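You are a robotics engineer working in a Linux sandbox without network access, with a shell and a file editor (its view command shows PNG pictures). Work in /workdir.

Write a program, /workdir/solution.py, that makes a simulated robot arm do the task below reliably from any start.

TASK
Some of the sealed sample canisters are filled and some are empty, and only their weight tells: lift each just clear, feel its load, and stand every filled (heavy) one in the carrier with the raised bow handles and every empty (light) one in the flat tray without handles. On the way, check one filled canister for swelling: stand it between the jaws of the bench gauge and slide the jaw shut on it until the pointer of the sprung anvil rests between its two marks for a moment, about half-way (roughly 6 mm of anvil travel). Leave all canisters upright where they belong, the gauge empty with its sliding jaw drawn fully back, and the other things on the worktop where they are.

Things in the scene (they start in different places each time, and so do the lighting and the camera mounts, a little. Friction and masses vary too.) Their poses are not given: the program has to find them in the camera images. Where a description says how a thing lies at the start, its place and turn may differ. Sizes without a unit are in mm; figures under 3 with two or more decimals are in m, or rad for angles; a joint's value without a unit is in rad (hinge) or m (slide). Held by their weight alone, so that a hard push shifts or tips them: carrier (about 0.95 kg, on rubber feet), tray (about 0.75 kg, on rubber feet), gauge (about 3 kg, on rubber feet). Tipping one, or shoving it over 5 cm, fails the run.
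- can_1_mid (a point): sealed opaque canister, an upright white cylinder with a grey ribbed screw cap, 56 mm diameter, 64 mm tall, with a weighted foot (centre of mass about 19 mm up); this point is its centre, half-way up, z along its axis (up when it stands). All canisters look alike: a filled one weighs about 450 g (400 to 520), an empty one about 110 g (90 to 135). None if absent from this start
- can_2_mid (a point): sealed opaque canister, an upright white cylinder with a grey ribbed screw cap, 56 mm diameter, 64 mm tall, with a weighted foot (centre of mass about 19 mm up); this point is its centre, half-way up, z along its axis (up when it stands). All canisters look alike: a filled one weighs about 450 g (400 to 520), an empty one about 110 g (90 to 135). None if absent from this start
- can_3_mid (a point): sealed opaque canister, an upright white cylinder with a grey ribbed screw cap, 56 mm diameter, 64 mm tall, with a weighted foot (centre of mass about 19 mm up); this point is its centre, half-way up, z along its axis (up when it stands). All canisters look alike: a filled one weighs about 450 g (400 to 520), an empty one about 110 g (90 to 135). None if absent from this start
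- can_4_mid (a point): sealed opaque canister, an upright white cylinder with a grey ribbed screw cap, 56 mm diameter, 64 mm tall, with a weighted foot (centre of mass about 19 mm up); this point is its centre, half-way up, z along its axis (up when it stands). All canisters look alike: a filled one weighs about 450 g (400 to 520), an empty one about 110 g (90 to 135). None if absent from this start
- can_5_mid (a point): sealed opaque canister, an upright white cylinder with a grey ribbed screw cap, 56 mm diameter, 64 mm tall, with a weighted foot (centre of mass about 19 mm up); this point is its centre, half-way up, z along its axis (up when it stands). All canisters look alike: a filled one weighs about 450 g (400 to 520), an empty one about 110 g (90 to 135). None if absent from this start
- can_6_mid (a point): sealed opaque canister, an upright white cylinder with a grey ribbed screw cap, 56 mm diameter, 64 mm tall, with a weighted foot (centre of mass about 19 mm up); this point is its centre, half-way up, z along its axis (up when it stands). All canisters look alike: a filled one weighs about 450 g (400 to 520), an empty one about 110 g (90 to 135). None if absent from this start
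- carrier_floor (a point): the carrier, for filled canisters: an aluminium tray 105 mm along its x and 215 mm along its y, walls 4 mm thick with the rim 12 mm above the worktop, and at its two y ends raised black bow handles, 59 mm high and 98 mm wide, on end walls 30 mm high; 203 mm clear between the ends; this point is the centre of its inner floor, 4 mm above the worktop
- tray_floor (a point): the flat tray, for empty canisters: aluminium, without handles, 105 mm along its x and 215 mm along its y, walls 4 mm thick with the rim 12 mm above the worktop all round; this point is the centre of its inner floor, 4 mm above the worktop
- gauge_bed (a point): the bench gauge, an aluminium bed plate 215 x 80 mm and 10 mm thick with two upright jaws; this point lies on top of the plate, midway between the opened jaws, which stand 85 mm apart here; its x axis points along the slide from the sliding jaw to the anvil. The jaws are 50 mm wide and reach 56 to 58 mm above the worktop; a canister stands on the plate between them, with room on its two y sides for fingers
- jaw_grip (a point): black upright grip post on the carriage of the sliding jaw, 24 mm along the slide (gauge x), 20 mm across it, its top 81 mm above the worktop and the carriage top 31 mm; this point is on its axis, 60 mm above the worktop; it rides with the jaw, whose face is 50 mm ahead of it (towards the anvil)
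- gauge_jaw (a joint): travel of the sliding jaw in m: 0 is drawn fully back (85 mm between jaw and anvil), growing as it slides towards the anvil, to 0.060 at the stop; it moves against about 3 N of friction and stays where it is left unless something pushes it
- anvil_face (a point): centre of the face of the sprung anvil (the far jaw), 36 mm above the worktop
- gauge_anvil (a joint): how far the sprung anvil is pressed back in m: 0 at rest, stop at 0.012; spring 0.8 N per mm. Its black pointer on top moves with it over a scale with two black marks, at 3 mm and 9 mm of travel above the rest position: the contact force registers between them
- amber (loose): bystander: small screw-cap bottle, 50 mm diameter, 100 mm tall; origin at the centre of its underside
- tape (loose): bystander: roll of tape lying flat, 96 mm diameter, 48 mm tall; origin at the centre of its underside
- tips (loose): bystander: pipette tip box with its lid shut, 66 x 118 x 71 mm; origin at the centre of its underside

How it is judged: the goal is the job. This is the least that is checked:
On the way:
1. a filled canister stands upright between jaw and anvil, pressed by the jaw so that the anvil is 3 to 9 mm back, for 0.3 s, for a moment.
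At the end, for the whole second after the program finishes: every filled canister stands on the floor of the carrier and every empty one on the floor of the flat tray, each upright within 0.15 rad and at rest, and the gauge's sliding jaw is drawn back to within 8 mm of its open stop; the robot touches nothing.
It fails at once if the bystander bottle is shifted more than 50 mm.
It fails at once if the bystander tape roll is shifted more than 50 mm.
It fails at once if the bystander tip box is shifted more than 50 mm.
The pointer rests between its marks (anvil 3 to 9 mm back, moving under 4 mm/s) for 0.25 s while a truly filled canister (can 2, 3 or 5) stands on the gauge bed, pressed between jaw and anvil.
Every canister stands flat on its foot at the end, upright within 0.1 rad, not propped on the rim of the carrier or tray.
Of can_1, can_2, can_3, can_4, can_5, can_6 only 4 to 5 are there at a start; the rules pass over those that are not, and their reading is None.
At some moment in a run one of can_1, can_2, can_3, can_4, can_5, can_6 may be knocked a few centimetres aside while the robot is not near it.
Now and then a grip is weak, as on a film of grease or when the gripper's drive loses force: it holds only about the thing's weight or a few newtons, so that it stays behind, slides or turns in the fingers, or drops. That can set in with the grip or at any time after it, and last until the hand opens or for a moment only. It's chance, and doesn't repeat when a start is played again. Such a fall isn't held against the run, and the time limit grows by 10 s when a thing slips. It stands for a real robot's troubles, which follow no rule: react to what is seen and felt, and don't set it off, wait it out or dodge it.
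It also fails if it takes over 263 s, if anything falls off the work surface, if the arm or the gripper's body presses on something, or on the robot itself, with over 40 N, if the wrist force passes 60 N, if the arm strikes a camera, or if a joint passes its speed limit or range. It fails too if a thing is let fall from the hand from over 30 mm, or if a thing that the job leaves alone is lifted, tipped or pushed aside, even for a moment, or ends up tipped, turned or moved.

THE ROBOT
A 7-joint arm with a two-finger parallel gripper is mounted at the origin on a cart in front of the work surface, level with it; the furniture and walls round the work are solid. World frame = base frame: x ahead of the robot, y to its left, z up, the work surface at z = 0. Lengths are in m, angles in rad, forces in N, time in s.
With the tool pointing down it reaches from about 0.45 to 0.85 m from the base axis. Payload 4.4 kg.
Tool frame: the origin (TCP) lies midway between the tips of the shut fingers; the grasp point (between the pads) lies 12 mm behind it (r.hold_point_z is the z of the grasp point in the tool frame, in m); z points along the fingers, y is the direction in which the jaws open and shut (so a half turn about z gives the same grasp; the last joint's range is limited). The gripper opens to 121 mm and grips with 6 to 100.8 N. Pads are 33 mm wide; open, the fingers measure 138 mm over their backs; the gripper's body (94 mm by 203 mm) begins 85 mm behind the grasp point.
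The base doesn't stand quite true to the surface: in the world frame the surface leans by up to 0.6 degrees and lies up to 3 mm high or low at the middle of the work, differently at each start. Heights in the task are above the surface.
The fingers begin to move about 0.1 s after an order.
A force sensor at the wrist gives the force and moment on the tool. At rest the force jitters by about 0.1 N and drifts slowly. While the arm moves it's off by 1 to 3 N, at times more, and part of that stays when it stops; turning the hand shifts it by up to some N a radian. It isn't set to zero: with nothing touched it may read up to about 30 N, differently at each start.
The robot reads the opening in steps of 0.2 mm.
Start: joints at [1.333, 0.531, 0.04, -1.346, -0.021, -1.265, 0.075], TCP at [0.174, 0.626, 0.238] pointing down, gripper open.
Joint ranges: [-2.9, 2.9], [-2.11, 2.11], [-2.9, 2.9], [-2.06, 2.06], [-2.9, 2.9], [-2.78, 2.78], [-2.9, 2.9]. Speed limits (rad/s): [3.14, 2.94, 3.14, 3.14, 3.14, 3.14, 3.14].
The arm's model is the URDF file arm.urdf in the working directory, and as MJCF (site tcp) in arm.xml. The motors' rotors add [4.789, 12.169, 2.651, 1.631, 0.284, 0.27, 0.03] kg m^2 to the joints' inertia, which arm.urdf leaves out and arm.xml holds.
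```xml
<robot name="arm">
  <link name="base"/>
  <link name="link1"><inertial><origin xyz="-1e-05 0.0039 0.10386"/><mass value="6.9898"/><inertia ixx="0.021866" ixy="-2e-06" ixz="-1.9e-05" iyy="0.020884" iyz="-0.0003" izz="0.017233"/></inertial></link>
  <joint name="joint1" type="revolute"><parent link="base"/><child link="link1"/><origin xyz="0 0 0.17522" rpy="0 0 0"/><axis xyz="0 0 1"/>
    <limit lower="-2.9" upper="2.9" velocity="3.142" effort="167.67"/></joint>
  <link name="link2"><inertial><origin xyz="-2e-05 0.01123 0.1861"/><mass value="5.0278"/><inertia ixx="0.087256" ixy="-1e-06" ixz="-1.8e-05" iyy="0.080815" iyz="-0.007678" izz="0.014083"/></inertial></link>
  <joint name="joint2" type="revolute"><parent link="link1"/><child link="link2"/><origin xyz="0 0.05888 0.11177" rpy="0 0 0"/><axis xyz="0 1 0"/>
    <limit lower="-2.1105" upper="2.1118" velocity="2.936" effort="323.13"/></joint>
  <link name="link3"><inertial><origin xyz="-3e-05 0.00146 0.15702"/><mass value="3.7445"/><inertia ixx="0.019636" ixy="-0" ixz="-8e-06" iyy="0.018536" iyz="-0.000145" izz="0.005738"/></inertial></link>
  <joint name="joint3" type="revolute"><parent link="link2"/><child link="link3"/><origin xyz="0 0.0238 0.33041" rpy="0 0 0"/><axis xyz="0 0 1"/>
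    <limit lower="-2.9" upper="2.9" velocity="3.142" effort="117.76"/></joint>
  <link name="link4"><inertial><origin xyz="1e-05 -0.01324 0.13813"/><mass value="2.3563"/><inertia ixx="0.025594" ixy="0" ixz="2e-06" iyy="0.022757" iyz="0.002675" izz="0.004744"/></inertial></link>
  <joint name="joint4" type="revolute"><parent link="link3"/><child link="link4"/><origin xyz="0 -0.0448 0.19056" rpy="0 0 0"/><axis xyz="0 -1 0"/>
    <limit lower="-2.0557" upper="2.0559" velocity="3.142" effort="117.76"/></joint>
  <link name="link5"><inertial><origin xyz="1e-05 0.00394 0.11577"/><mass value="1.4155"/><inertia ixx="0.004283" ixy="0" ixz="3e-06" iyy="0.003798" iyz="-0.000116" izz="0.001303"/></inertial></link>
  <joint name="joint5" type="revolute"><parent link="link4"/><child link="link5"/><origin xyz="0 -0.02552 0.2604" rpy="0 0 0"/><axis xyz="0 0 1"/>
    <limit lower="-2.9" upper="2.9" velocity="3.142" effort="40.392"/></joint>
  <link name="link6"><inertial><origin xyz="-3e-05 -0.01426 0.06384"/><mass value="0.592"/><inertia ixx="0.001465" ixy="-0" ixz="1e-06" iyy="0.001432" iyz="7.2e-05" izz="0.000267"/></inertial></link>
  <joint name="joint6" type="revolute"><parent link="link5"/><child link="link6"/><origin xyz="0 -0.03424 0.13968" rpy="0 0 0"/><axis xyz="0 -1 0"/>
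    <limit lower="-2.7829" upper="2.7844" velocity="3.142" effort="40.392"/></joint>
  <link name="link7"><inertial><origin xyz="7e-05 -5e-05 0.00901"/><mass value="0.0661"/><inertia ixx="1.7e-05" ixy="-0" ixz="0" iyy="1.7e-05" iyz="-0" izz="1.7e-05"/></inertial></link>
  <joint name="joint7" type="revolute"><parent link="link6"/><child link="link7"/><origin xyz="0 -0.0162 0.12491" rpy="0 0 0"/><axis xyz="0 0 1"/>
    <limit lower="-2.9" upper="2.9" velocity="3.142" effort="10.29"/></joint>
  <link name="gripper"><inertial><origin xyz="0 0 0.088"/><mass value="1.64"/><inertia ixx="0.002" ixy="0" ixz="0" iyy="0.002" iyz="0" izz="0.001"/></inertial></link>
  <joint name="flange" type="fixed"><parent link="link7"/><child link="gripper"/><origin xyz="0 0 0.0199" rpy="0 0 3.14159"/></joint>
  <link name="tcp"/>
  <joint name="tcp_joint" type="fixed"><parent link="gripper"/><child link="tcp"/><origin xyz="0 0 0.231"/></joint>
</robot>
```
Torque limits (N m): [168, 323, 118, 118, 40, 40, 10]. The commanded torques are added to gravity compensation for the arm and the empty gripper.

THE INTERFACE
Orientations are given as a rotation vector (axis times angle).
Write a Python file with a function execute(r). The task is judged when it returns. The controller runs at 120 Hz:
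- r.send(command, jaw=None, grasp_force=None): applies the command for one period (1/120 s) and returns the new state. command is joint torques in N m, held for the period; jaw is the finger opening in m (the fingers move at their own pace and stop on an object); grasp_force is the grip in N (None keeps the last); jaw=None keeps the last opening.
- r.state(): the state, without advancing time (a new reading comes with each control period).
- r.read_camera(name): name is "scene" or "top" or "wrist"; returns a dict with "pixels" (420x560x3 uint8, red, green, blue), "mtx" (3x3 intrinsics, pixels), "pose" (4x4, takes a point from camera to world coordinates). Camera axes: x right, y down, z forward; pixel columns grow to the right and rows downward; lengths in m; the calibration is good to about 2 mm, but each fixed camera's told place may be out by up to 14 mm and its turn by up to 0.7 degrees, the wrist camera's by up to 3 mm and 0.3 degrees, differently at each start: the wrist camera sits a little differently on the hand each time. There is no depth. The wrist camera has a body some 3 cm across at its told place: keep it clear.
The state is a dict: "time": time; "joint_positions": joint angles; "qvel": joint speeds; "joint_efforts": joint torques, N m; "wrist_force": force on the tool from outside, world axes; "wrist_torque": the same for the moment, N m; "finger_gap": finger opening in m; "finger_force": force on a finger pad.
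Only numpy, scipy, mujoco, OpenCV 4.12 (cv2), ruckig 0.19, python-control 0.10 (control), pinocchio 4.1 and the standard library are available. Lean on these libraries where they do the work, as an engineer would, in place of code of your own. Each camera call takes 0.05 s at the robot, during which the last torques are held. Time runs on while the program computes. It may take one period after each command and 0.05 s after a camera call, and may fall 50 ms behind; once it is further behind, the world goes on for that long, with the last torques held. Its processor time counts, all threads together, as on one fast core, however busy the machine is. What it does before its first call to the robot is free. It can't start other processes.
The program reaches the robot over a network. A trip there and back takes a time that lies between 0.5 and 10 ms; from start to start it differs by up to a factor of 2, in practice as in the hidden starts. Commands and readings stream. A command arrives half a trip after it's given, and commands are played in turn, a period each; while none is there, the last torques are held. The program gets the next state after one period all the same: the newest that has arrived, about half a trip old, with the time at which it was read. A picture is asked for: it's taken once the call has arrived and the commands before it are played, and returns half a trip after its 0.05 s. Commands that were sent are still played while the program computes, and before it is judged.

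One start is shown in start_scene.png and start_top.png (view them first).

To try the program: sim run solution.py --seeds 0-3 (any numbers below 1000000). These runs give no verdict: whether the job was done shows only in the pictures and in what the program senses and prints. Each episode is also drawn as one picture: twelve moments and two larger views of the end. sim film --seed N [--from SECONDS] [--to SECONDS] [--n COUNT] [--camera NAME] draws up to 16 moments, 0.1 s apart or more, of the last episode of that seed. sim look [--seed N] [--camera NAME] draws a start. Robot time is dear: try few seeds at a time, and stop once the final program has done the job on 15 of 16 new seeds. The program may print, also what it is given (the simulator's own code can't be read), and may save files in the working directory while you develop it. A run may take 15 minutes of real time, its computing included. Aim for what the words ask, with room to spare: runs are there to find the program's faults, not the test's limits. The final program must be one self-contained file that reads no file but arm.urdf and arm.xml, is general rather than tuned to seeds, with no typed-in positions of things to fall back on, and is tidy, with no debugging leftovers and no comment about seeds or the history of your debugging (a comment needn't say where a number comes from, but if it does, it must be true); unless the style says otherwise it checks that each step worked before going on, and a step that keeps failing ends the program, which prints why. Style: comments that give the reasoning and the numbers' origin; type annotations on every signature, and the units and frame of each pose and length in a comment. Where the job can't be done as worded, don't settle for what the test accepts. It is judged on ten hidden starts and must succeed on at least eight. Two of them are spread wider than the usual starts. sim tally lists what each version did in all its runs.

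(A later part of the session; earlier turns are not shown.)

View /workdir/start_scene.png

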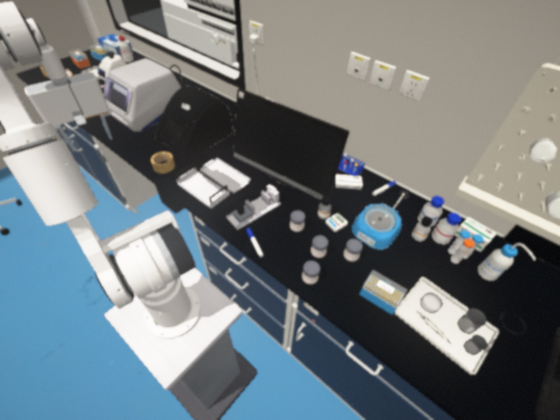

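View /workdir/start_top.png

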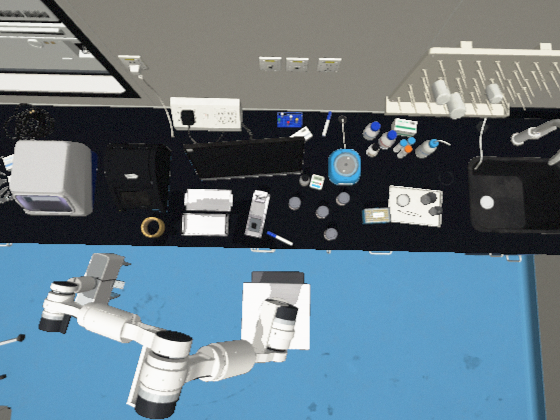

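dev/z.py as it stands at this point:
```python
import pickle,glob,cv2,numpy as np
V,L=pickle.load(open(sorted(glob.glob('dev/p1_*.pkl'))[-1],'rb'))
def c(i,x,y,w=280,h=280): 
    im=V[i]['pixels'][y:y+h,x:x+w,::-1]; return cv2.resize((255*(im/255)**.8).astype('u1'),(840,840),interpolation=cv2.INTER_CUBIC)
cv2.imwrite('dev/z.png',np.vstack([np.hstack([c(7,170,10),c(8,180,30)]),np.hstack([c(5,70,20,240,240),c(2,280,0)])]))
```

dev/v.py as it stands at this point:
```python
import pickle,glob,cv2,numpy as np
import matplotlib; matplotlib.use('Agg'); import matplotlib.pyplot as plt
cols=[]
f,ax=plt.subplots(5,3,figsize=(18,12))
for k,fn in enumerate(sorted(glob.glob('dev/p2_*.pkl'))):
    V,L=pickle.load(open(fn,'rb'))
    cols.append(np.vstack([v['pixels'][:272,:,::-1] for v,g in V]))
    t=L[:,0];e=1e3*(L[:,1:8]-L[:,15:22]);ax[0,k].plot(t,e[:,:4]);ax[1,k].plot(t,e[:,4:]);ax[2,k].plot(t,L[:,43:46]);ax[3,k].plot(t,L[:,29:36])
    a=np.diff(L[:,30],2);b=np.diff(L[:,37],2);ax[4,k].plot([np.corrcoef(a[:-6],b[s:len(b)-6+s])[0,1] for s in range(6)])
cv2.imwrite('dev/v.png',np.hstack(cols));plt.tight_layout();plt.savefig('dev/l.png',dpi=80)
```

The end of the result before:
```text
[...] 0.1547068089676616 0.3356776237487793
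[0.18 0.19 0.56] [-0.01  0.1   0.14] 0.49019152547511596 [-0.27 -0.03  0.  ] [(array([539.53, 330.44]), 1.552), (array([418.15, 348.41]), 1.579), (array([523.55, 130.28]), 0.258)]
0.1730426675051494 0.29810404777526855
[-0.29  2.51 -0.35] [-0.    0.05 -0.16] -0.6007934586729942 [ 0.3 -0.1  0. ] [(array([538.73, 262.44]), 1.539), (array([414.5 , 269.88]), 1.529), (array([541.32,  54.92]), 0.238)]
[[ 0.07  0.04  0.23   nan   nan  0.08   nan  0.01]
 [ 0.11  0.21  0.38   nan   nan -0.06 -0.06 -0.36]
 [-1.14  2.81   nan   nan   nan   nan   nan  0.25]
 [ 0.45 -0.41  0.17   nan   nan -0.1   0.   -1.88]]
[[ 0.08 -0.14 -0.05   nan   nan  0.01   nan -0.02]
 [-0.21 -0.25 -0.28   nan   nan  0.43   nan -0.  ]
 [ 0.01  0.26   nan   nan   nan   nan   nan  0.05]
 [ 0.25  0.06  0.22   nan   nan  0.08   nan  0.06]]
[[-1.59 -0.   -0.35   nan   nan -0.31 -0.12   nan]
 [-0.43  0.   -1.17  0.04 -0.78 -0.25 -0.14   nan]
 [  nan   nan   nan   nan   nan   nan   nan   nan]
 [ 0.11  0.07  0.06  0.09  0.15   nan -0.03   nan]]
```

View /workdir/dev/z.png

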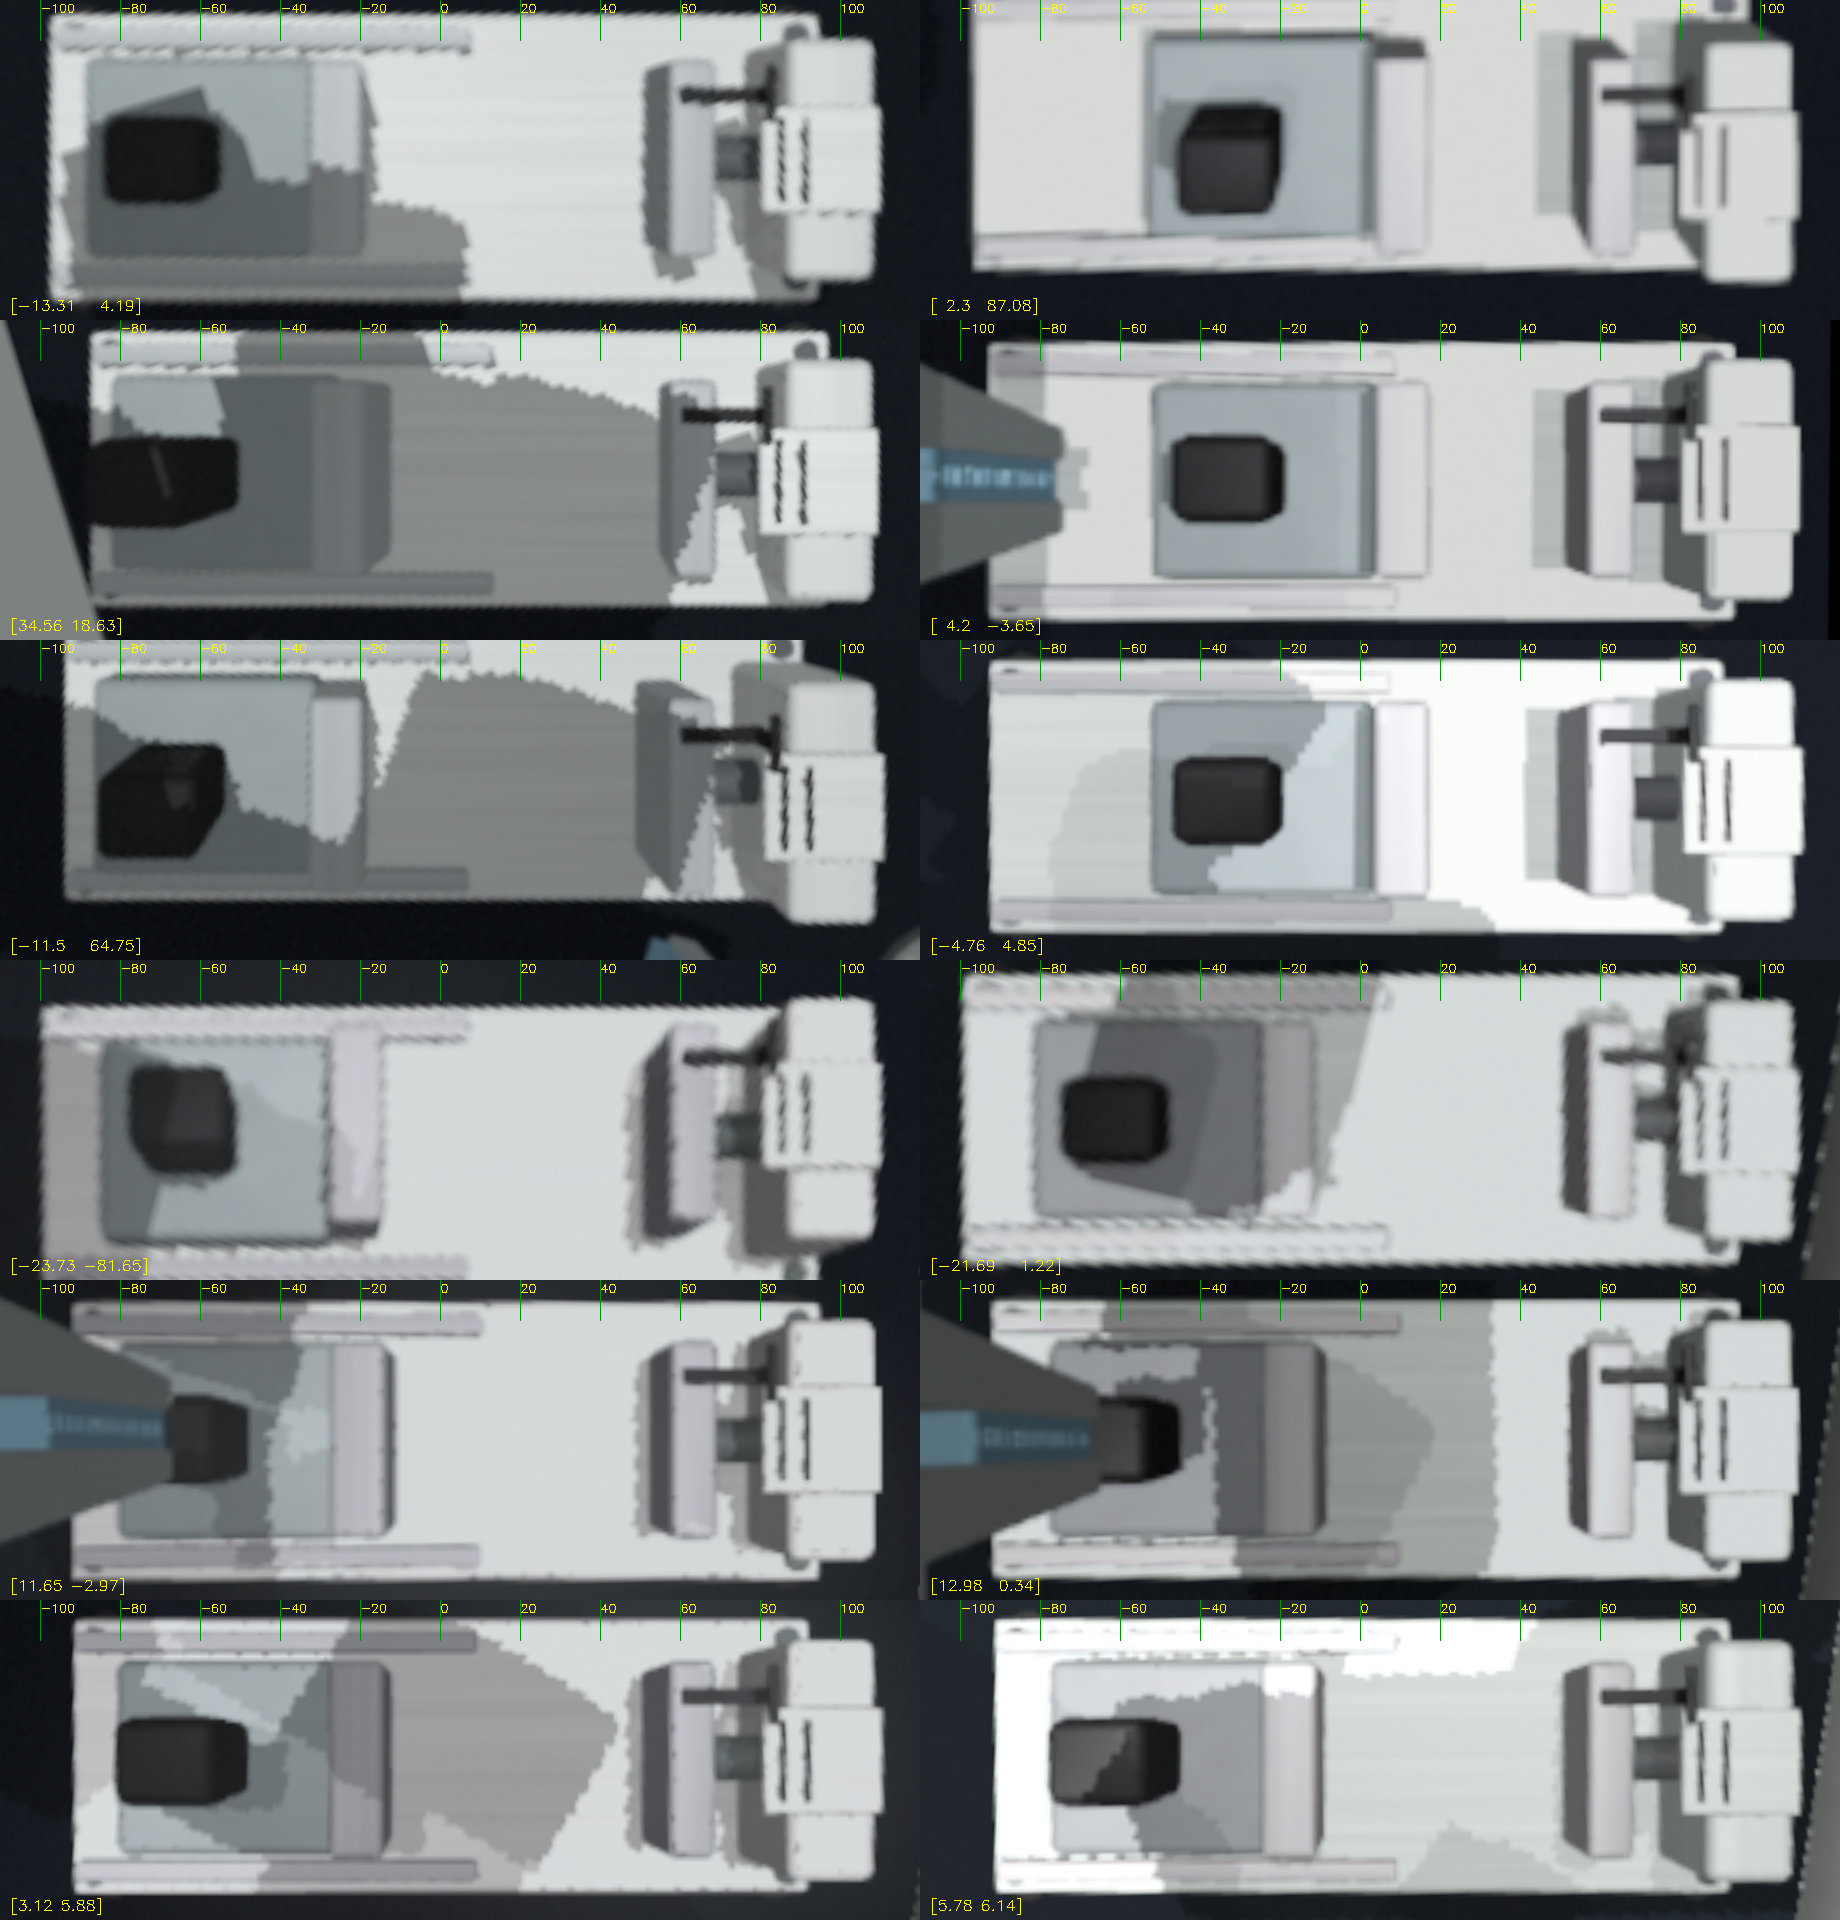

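```bash
cd /workdir; cat > dev/d_vis.py <<'E'


# Along the gauge's x axis from the centre of its plate, in m. The anvil's face is measured in
# calibrated wrist pictures; the rest follows from the gauge's stated dimensions.
ANVIL_X = 0.0575
POST_OPEN_X = ANVIL_X - 0.085 - 0.050  # the grip post, with the jaw drawn fully back


def patch(x: tuple[float, float], y: tuple[float, float], z: float) -> Array:
    """Points about 1 mm apart that fill a level rectangle (limits and height in m)."""
    return grid((x[0], y[0]), 0.001, [round((high - low) / 0.001) + 1 for low, high in (x, y)], z)


def median_grey(views: Sequence[View], points: Array) -> float:
    """The median grey level at a 2-D array of points (m, bench) in the views that see them."""
    values = np.concatenate([view.sample(view.grey, points)[view.sample(view.clear, points) > 0.99]
                             for view in views])
    return float(np.median(values)) if len(values) else np.nan


def handle_darkness(views: Sequence[View], tray: Fixture) -> float:
    """From about 0 for the flat tray to near 1 for the carrier. Seen from beyond a tray's end, the
    place of a handle's bar (55 mm up) lies in front of the bright floor."""
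    bars = []
    for view in views:
        for side in (-1, 1):
            if side * tray.to_local(view.pose()[:2, 3])[0] > 0.16:
                across = tray.to_bench(patch((side * 0.1035 - 0.004, side * 0.1035 + 0.004), (-0.02, 0.02), 0.055))
                if view.sample(view.clear, across).min() > 0.99:
                    bars.append(np.median(view.sample(view.grey, across), axis=1).min())
    floor = median_grey(views, tray.to_bench(patch((-0.05, 0.05), (-0.03, 0.03), TRAY_FLOOR)))
    return 1.0 - float(np.median(bars)) / floor if bars else np.nan


def find_post(view: View, gauge: Fixture) -> tuple[float, float]:
    """The jaw's travel (m) at which the black grip post best matches the picture, and the mean grey
    level there as a share of the plate's. Matching both its top and its foot takes out the slant."""
    travels = np.arange(-0.006, 0.064, 0.0005)
    post = np.vstack([patch((-0.012, 0.012), (-0.007, 0.007), z).reshape(-1, 3) for z in (0.031, 0.081)])
    points = gauge.to_bench(post + (POST_OPEN_X + travels)[:, None, None] * [1, 0, 0])
    plate = median_grey([view], gauge.to_bench(patch((-0.1, 0.05), (-0.03, 0.03), PLATE_SIZE[2])))
    grey = np.where(view.sample(view.clear, points) > 0.99, view.sample(view.grey, points), plate)
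    levels = np.clip(grey / plate, 0.3, 0.7).mean(axis=1)
    return float(travels[levels < levels.min() + 0.002].mean()), float(levels.min())


def fit_cap(view: View, xy: Array, z: float) -> Optional[Array]:
    """The centre (m, bench xy) of an upright canister's cap near xy with its top at height z, from
    the fine ring on the cap. None if there is no such ring."""
    angles = np.linspace(0, 2 * np.pi, 60, endpoint=False)
    spokes = np.c_[np.cos(angles), np.sin(angles)]
    design = np.c_[spokes, np.ones(len(spokes))]
    for reach in (0.005, 0.003):
        radii = CAP_RING + np.arange(-reach - 0.002, reach + 0.0021, 0.0005)
        flat = xy + radii[None, :, None] * spokes[:, None]
        points = np.dstack([flat, np.full(flat.shape[:2], z)])
        grey = np.log(view.sample(view.grey, points) + 10)
        # Darker than both sides 2 mm away: a line scores, a shadow's border does not.
        line = np.minimum(grey[:, :-8], grey[:, 8:]) - grey[:, 4:-4]
        found = -reach + 0.0005 * peak(line)
        seen = view.sample(view.clear, points).min(axis=1) > 0.99
        good = seen & (line.max(axis=1) > 0.015)
        if good.sum() < 20:
            return None
        weights = good.astype(float)
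        for _ in range(8):
            shift = np.linalg.lstsq(design * weights[:, None], found * weights, rcond=None)[0]
            weights = good / (1 + ((design @ shift - found) / 0.001) ** 2)
        xy = xy + shift[:2]
    on_ring = np.sum(good & (np.abs(design @ shift - found) < 0.0008))
    DBG.append((xy*1e3,on_ring,seen.sum(),shift[2]*1e3,np.median(line.max(axis=1))))
    return xy if on_ring >= max(22, 0.5 * seen.sum()) and abs(shift[2]) < 0.0015 else None


def edge_field(view: View, z: float, cell: float) -> tuple[Array, Array]:
    """The picture's edges laid out on a level grid at height z (m) under the camera. Returns the
    grid's xy (m, bench) and, per cell, twice the edge normal's angle as a vector of length 0 to 1,
    which makes dark-on-bright and bright-on-dark edges alike."""
    camera = view.pose()[:3, 3]
    half = 0.85 * (camera[2] - z)  # the lens sees about 40 degrees to each side
    low = np.maximum(camera[:2] - half, MAP_ORIGIN)
    high = np.minimum(camera[:2] + half, MAP_ORIGIN + MAP_CELL * np.array(MAP_SHAPE))
    points = grid(low, cell, np.int32((high - low) / cell), z)
    level = cv2.GaussianBlur(np.log(view.sample(view.grey, points) + 20), (0, 0), 0.8)
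    gx, gy = cv2.Sobel(level, -1, 0, 1, scale=1 / 8), cv2.Sobel(level, -1, 1, 0, scale=1 / 8)
    scale = (cv2.erode(view.sample(view.clear, points), np.ones((5, 5))) > 0.99) / (gx**2 + gy**2 + 0.03**2)
    return points[..., :2], np.dstack([(gx**2 - gy**2) * scale, 2 * gx * gy * scale])


def match_edges(field: Array, cell: float, outline: Array, normals: Array) -> Array:
    """How well an outline (m, about its centre, with its normals' angles) fits the edge field at
    every cell, from -1 to 1."""
    half = int(np.abs(outline).max() / cell) + 2
    kernel = np.zeros((2 * half + 1, 2 * half + 1, 2), np.float32)
    rows, columns = np.int32(np.round(outline / cell) + half).T
    np.add.at(kernel, (rows, columns), np.c_[np.cos(2 * normals), np.sin(2 * normals)] / len(normals))
    return sum(cv2.filter2D(field[..., k], -1, kernel[..., k], borderType=cv2.BORDER_CONSTANT) for k in (0, 1))


def find_caps(view: View, floor: Callable[[Array], float]) -> list[Array]:
    """Places (m, bench xy) of the upright canisters in a view: round outlines of the right size with
    the cap's ring inside. floor gives the height (m) of what a canister stands on at a place."""
    cell, z = 0.0015, CAN_HEIGHT + 0.002
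    places, field = edge_field(view, z, cell)
    angles = np.linspace(0, 2 * np.pi, 120, endpoint=False)
    score = match_edges(field, cell, CAN_RADIUS * np.c_[np.cos(angles), np.sin(angles)], angles)
    camera = view.pose()[:3, 3]
    caps: list[Array] = []
    for row, column in np.argwhere((score > 0.3) & (score == cv2.dilate(score, np.ones((5, 5))))):
        xy = places[row, column]
        top = floor(xy) + CAN_HEIGHT
        DBG.append(('cand',xy*1e3,score[row,column]))
        xy = fit_cap(view, camera[:2] + (xy - camera[:2]) * (camera[2] - top) / (camera[2] - z), top)
        if xy is not None and all(np.linalg.norm(xy - other) > CAN_RADIUS for other in caps):
            caps.append(xy)
    return caps


E
cat > dev/t3.py <<'E'
import pickle,glob,time
exec(''.join(open('dev/%s.py'%n).read() for n in ['a_head','b_arm','c_vis','d_vis']))
np.set_printoptions(precision=1,suppress=True,linewidth=150)
sets=[[(v,.121) for v in pickle.load(open(sorted(glob.glob('dev/p1_*.pkl'))[0],'rb'))[0][2:11]]]
sets+=[pickle.load(open(f,'rb'))[0] for f in sorted(glob.glob('dev/p2_*.pkl'))]
for k,V in enumerate(sets):
    cal=Calibration(np.eye(4),np.eye(4));vs=[View(v,g,cal) for v,g in V]
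    F=find_plates(vs[:3 if k==0 else 4]);fit_fixtures(vs,F,cal)
    print('SET',k,[handle_darkness(vs,f) for f in F[:2]],[np.array(find_post(vs[i],F[2]))*1e3 for i in (1,5,6)],np.array(find_post(vs[6],Fixture(F[2].centre,F[2].yaw+np.pi,PLATE_SIZE)))*1e3)
    for i,v in enumerate(vs):
        DBG=[];t=time.time();c=find_caps(v,lambda p:0);print(i,np.array(sorted(c,key=lambda p:p[1])).ravel()*1e3,round(time.time()-t,3),sum(isinstance(d[0],str) for d in DBG))
        if k in(0,3) and i<5:
          for a,d in zip(DBG,DBG[1:]):
            if not isinstance(d[0],str): print('      ',round(float(a[2]),2),d[0],d[1],d[2],round(d[3],2),round(float(d[4]),3))
E
python dev/t3.py
```

```text
SET 0 [0.8754017025097546, -0.005439561433399298] [array([  8.3, 305.2]), array([ 12. , 379.1]), array([  8.3, 318.9])] [ -4.5 657.2]
0 [] 0.071 20
       0.37 [421.5 101.8] 16 60 -0.18 0.048
       0.32 [445.4 450.7] 11 60 -1.03 0.007
       0.33 [450.5  16.2] 14 60 0.27 0.021
       0.33 [451.2  20.4] 13 60 -0.03 0.019
       0.37 [450.6  31.3] 8 60 0.11 0.001
       0.37 [456.4  38.8] 10 60 -0.19 0.003
       0.72 [460.2 433.8] 17 60 -0.75 0.029
       0.74 [462.5 440.1] 23 60 -0.55 0.035
       0.34 [470.7  41. ] 14 60 -0.76 0.007
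       0.34 [472.8 422.9] 12 60 0.36 0.014
       0.34 [473.3 105.4] 17 60 -0.35 0.036
       0.39 [481.   30.9] 10 60 0.73 0.002
       0.3 [478.5 454.8] 10 60 -1.41 0.013
       0.34 [487.2  24.2] 12 60 -1.84 0.006
       0.3 [490.5  96.7] 23 60 0.04 0.028
1 [ 372.1 -333.5  536.4 -275.2  460.3 -170.1] 0.092 29
       0.3 [ 372.1 -333.5] 23 37 -0.28 0.059
       0.48 [ 379.7 -324.3] 12 60 -0.44 0.003
       0.45 [455.7   4.9] 17 60 0.73 0.02
       0.83 [ 460.3 -170.1] 34 60 -0.29 0.017
       0.35 [464.6  23.2] 20 60 -0.03 0.035
       0.32 [465.   23.5] 21 60 0.06 0.043
       0.31 [ 471.1 -317.3] 13 60 -0.57 0.017
       0.44 [464.3   1.5] 11 60 0.28 0.019
       0.37 [474.1  20.2] 14 60 0.29 0.021
       0.3 [478.2  74.2] 17 60 -0.49 0.032
       0.89 [ 536.4 -275.2] 56 60 -0.25 0.072
       0.3 [587.8 -36.7] 9 60 -1.72 0.006
       0.46 [606.8 -44.5] 12 60 0.17 0.006
       0.36 [612. -32.] 10 60 -1.44 0.006
       0.38 [613.7 -20.8] 11 60 1.17 0.004
       0.43 [ 613.4 -163.3] 13 60 1.35 0.005
       0.31 [618.7 -39.6] 23 60 0.06 0.029
       0.54 [ 626.8 -165.7] 10 60 0.54 0.016
       0.39 [ 642.2 -168. ] 9 43 0.89 0.012
       0.45 [ 642.4 -112.1] 20 39 0.92 0.0
2 [ 522.6 -471.8  371.9 -334.   536.3 -275.5  460.  -170.5] 0.08 25
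       0.3 [364.2   1. ] 13 60 0.16 0.026
       0.32 [364.2 -25.8] 15 60 0.08 0.028
       0.91 [ 371.9 -334. ] 43 60 -0.3 0.069
       0.35 [ 431.6 -308. ] 22 60 -0.68 0.039
       0.38 [ 433.2 -449.7] 23 60 -0.21 0.044
       0.91 [ 460.  -170.5] 60 60 -0.24 0.095
       0.88 [ 460.  -170.5] 60 60 -0.24 0.096
       0.73 [ 462.4 -182.2] 15 60 -0.02 0.06
       0.35 [ 466.5 -195.7] 11 60 1.1 0.004
       0.31 [ 470.8 -347.4] 14 60 0.54 0.018
       0.32 [ 477.1 -341.8] 19 60 0.49 0.016
       0.41 [478.5  -7.2] 12 60 -0.05 0.007
       0.36 [ 480.6 -529.8] 16 60 -0.24 0.002
       0.52 [ 519.7 -459.2] 16 60 0.35 0.016
       0.85 [ 522.6 -471.8] 60 60 -0.22 0.079
       0.9 [ 522.6 -471.8] 60 60 -0.22 0.079
       0.96 [ 536.3 -275.5] 60 60 -0.2 0.121
3 [ 522.6 -471.8  536.2 -275.5  460.  -170.5] 0.051 12
       0.55 [ 460.  -170.5] 44 46 -0.27 0.05
       0.59 [ 460.  -170.6] 44 46 -0.28 0.051
       0.37 [ 468.  -181.8] 13 49 0.08 0.009
       0.32 [ 477.6 -341.1] 21 60 -0.32 0.02
       0.34 [ 488.  -523.4] 15 56 0.73 0.001
       0.73 [ 522.6 -471.8] 60 60 -0.24 0.103
       0.76 [ 522.6 -471.8] 60 60 -0.23 0.106
       0.34 [ 522.  -457.6] 14 60 1.55 0.021
       0.34 [ 521.3 -393.7] 15 60 0.25 0.012
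       0.61 [ 535.6 -288.2] 11 60 0.01 0.008
       0.97 [ 536.2 -275.5] 60 60 -0.22 0.157
4 [ 522.7 -472.   372.  -334.1  536.3 -275.6] 0.05 12
       0.88 [ 372.  -334.1] 58 60 -0.22 0.067
       0.69 [ 383.1 -337.5] 14 60 -0.05 0.018
       0.32 [ 419.1 -371.7] 11 60 0.84 0.016
       0.31 [ 422.1 -374.1] 11 60 0.16 0.014
       0.32 [ 469.4 -350.1] 21 60 0.13 0.018
       0.32 [ 476.6 -341.7] 13 60 -0.74 0.013
       0.38 [ 516.7 -461.2] 14 34 1.1 0.022
       0.31 [ 520.3 -397.4] 14 60 0.42 0.036
       0.37 [ 522.7 -472. ] 23 23 -0.17 0.0
       0.52 [ 530.4 -284.4] 14 42 2.19 0.057
       0.35 [ 536.3 -275.6] 36 36 -0.23 0.119
5 [] 0.05 14
6 [] 0.064 23
7 [] 0.053 15
8 [] 0.033 6
SET 1 [0.8725780855239669, 0.0002815052597295864] [array([ 44.5, 314.8]), array([ 44.8, 317.7]), array([ 45. , 314.7])] [  1.5 584.2]
0 [] 0.047 21
1 [ 571.1 -261.7  402.2 -251.9  498.  -203.6] 0.05 32
2 [ 365.7 -384.9  571.1 -262.1  402.2 -252.3  497.9 -204. ] 0.062 41
3 [ 571.1 -262.6  402.2 -252.8  498.1 -204.4] 0.056 35
4 [ 491.3 -431.6  570.9 -262.4  402.2 -252.7  497.8 -204.3] 0.036 20
5 [ 571.  -261.6  402.2 -252.1  497.9 -203.6] 0.041 22
6 [ 650.3 -125.2] 0.033 17
7 [] 0.025 3
SET 2 [-0.0008772981024107729, 0.835418368145121] [array([ 12.5, 314.3]), array([ 21.5, 444.7]), array([ 13.5, 326.1])] [ 12.6 640.3]
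0 [489.3 -47.8] 0.072 18
1 [ 506.4 -294.1  484.8 -199.   378.  -190.9  489.4  -47.9] 0.092 35
2 [ 501.1 -383.   506.6 -294.5  484.9 -199.5  489.4  -48.4] 0.082 27
3 [ 501.  -383.8  506.7 -295.4  485.  -200.2  378.4 -191.2] 0.089 26
4 [ 501.1 -383.1  506.6 -294.8  485.  -199.8  378.9 -190.9] 0.061 18
5 [489.4 -47.7] 0.058 16
6 [] 0.05 16
7 [] 0.035 7
SET 3 [0.8696576078888669, -0.0007693097052965392] [array([ 17.5, 308.9]), array([ 23.5, 464.8]), array([ 18.3, 373.6])] [  2.  585.1]
0 [450.1 -86.6] 0.102 38
       0.32 [380.2 397.9] 23 60 -0.24 0.038
       0.35 [412.  404.5] 22 60 0.08 0.058
       0.31 [422.   40.5] 18 60 0.17 0.027
       0.34 [444.2 454.5] 11 60 0.62 0.01
       0.51 [450.1 -86.6] 23 38 -0.26 0.003
       0.52 [451.5 -75.2] 9 48 0.62 0.002
       0.33 [460.7 459.1] 14 60 -1.06 0.024
       0.49 [475.1  47.8] 14 60 -0.79 0.001
       0.45 [474.7  59.1] 15 60 -1.51 0.004
       0.4 [473.2  64.5] 17 60 -0.4 0.06
       0.83 [470.9 451. ] 17 60 1.21 0.043
       0.42 [477.4 472.3] 12 60 0.02 0.007
       0.42 [481.6 465.1] 14 60 0.13 0.024
       0.34 [481.9  67.9] 14 60 -1.67 0.002
       0.51 [482.3 448.8] 22 60 -1.22 0.046
       0.34 [494.9  39.2] 12 60 0.59 0.025
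       0.35 [498.4  47.4] 12 60 0.38 0.022
       0.41 [499.5  53.6] 17 60 -1.83 0.014
       0.33 [510.8  60.1] 16 60 1.64 0.009
       0.33 [518.8 391.7] 24 60 0.56 0.049
       0.35 [526.6 396.2] 20 60 0.16 0.038
       0.46 [607.9 105.3] 14 60 -2.3 0.009
       0.31 [614.2 335.8] 10 60 0.43 0.019
       0.32 [625.7  73.8] 16 60 0.91 0.017
       0.33 [625.2  70. ] 18 60 -0.69 0.028
1 [ 470.7 -301.2  383.4 -294.6  554.2 -131.2  450.3  -87.1] 0.121 52
       0.93 [ 383.4 -294.6] 49 60 -0.43 0.102
       0.68 [ 385.4 -283.7] 10 60 0.22 0.002
       0.39 [ 408.1 -247. ] 14 60 0.02 0.01
       0.93 [450.3 -87.1] 60 60 -0.32 0.121
       0.86 [450.3 -87.1] 60 60 -0.32 0.121
       0.73 [455.5 -77.1] 13 60 1.56 0.064
       0.36 [462.4 -63.7] 12 60 2.04 0.002
       0.43 [475.1  46.8] 17 60 -1.34 0.07
       0.45 [473.9  33.5] 8 60 0.59 0.002
       0.62 [ 470.7 -301.2] 41 52 -0.31 0.099
       0.67 [ 472.2 -289. ] 9 60 -0.45 0.001
       0.35 [476.   30.9] 13 60 -1.77 0.011
       0.37 [ 480.  -251.3] 13 60 1.37 0.009
       0.54 [484.5  48.6] 18 60 -1.84 0.037
       0.5 [497.7  40.6] 13 60 1.99 0.005
       0.34 [499.4  53.2] 9 60 -1.22 0.035
       0.36 [514.4 117.7] 20 60 0.4 0.049
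       0.31 [525.3 117. ] 16 60 0.84 0.049
       0.32 [528.8 118.6] 22 60 0.04 0.052
       0.61 [ 551.4 -118.6] 12 60 1.15 0.061
       0.83 [ 554.2 -131.2] 60 60 -0.3 0.129
       0.34 [ 554.3 -102.8] 13 60 0.76 0.009
       0.92 [ 554.2 -131.2] 60 60 -0.3 0.128
       0.32 [567.8 128. ] 16 60 1.17 0.026
       0.3 [609.6 262.1] 21 60 0.01 0.025
       0.33 [616.5  87.2] 12 60 0.64 0.001
       0.43 [ 612.5 -157.1] 16 60 -1.51 0.016
       0.37 [623.1  86.6] 14 60 1.02 0.001
       0.4 [619.3  60.3] 11 60 -1.02 0.001
       0.42 [620.4  72.3] 8 60 -1.33 0.002
       0.43 [627.6  63. ] 12 60 0.51 0.001
       0.63 [ 626.8 -166.4] 15 60 0.76 0.018
       0.36 [633.6  75.3] 12 60 -0.36 0.034
       0.45 [ 641.5 -104.3] 22 60 0.0 0.004
       0.46 [ 643.4 -165.1] 12 60 0.78 0.009
       0.43 [ 643.5 -104.1] 17 60 1.27 -0.001
       0.37 [644.3 -91.6] 11 60 -0.5 0.036
2 [ 436.  -380.2  470.7 -302.2  383.5 -295.4  554.4 -132.   450.4  -87.7] 0.094 39
       0.89 [ 383.5 -295.4] 60 60 -0.37 0.104
       0.85 [ 383.5 -295.4] 60 60 -0.37 0.104
       0.65 [ 392.  -287.4] 19 60 1.78 0.04
       0.36 [ 395.5 -461. ] 23 60 -0.15 0.048
       0.34 [ 398.9 -509.9] 15 60 0.64 0.017
       0.3 [ 399.4 -523.4] 15 60 0.74 0.018
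       0.35 [ 409.5 -276.1] 14 60 0.01 0.009
       0.35 [ 413.6 -462.7] 20 60 0.07 0.05
       0.32 [415.8   5.2] 18 60 -0.45 0.027
       0.35 [421.8 -18.1] 20 60 0.81 0.023
       0.93 [ 436.  -380.2] 60 60 -0.39 0.112
       0.79 [ 436.  -380.2] 60 60 -0.38 0.114
       0.56 [ 441.4 -369. ] 18 60 1.56 0.045
       0.36 [ 448.5 -347.1] 12 60 -0.73 0.014
       0.89 [450.4 -87.7] 57 60 -0.16 0.102
       0.48 [463.4  24.2] 9 60 -0.45 0.003
       0.33 [463.   32.6] 17 60 0.61 0.019
       0.88 [ 470.7 -302.2] 60 60 -0.33 0.108
       0.89 [ 470.7 -302.2] 60 60 -0.33 0.107
       0.37 [ 481.6 -279.4] 13 60 -0.1 0.003
       0.45 [499.6  33.1] 15 60 0.56 0.012
       0.36 [ 506.8 -170.6] 27 60 -0.06 0.039
       0.95 [ 554.4 -132. ] 55 60 -0.29 0.124
       0.3 [622.2  80.5] 12 60 0.33 0.021
       0.6 [ 626.8 -188.9] 13 60 0.36 0.017
       0.48 [ 644.1 -187.7] 12 60 -0.57 0.007
       0.47 [ 642.4 -122.6] 21 60 0.96 0.009
       0.34 [ 647.2 -127.7] 12 53 0.85 0.009
3 [ 436.2 -381.2  470.8 -303.1  383.7 -296.3  554.5 -132.7  450.4  -88.3] 0.101 40
       0.87 [ 383.7 -296.3] 60 60 -0.3 0.085
       0.31 [ 386.1 -542.8] 22 60 1.07 0.023
       0.87 [ 383.7 -296.3] 60 60 -0.29 0.085
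       0.64 [ 392.9 -303.4] 14 60 1.84 0.043
       0.31 [ 395.1 -543.9] 18 60 0.97 0.022
       0.3 [ 398.2 -530. ] 14 60 0.69 0.025
       0.33 [ 401.6 -507.4] 11 60 0.4 0.014
       0.36 [ 406.2 -535.7] 19 60 -0.37 0.027
       0.37 [ 406.4 -538.7] 18 60 -0.29 0.031
       0.34 [ 413.3 -508.9] 16 60 0.69 0.02
       0.34 [ 412.5 -508.8] 17 60 -0.28 0.025
       0.3 [ 412.1 -506.4] 17 60 -0.55 0.018
       0.68 [ 436.2 -381.2] 51 51 -0.39 0.108
       0.74 [ 445.4 -381.6] 15 60 0.44 0.066
       0.86 [450.4 -88.3] 46 60 -0.27 0.052
       0.7 [451.  -98.4] 8 60 0.98 0.004
       0.89 [ 470.8 -303.1] 60 60 -0.31 0.11
       0.31 [ 484.1 -541.3] 14 60 -0.83 0.001
       0.33 [ 503.3 -405.6] 23 60 -0.16 0.035
       0.36 [ 508.5 -265.7] 22 60 -0.6 0.035
       0.49 [ 546.8 -158.2] 13 60 0.4 0.002
       0.36 [ 554. -148.] 17 60 1.49 0.035
       0.73 [ 551.6 -142.2] 9 60 0.82 0.002
       0.92 [ 554.5 -132.7] 60 60 -0.29 0.092
       0.4 [ 562.3 -688.8] 20 60 2.71 0.005
       0.39 [ 563.1 -688.6] 26 60 2.93 0.016
       0.3 [ 601.5 -264. ] 19 60 -0.18 0.046
       0.33 [ 614.7 -203.5] 12 60 0.76 0.011
       0.6 [ 626.8 -206.1] 11 60 0.78 0.008
       0.42 [ 632.8 -148.3] 12 60 1.12 0.01
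       0.33 [ 644.3 -136.4] 25 60 0.85 0.049
       0.36 [ 645.  -217.3] 8 60 0.76 0.001
       0.46 [ 639.7 -210.5] 9 60 -1.56 0.01
       0.37 [ 644.7 -136.5] 25 60 0.93 0.058
4 [ 435.9 -380.6  470.5 -302.6  554.1 -132.6  450.2  -88.2] 0.051 13
       0.3 [ 405.1 -514.2] 11 60 -0.37 0.017
       0.31 [ 408.2 -522.2] 15 60 -0.36 0.025
       0.35 [ 409.  -466.5] 21 60 0.8 0.047
       0.34 [ 414.4 -465. ] 23 60 -0.2 0.06
       0.88 [ 435.9 -380.6] 60 60 -0.33 0.184
       0.8 [450.2 -88.2] 52 60 -0.31 0.118
       0.75 [452.7 -98.3] 13 60 -0.2 0.004
       0.33 [ 452.4 -105.5] 14 60 1.24 0.011
       0.94 [ 470.5 -302.6] 60 60 -0.3 0.161
       0.35 [ 484.  -516.9] 14 60 0.18 0.001
       0.41 [ 549.7 -145.8] 15 60 1.53 0.015
       0.88 [ 554.1 -132.6] 58 60 -0.31 0.129
5 [ 554.2 -130.9] 0.075 32
6 [] 0.063 23
7 [] 0.04 8
```

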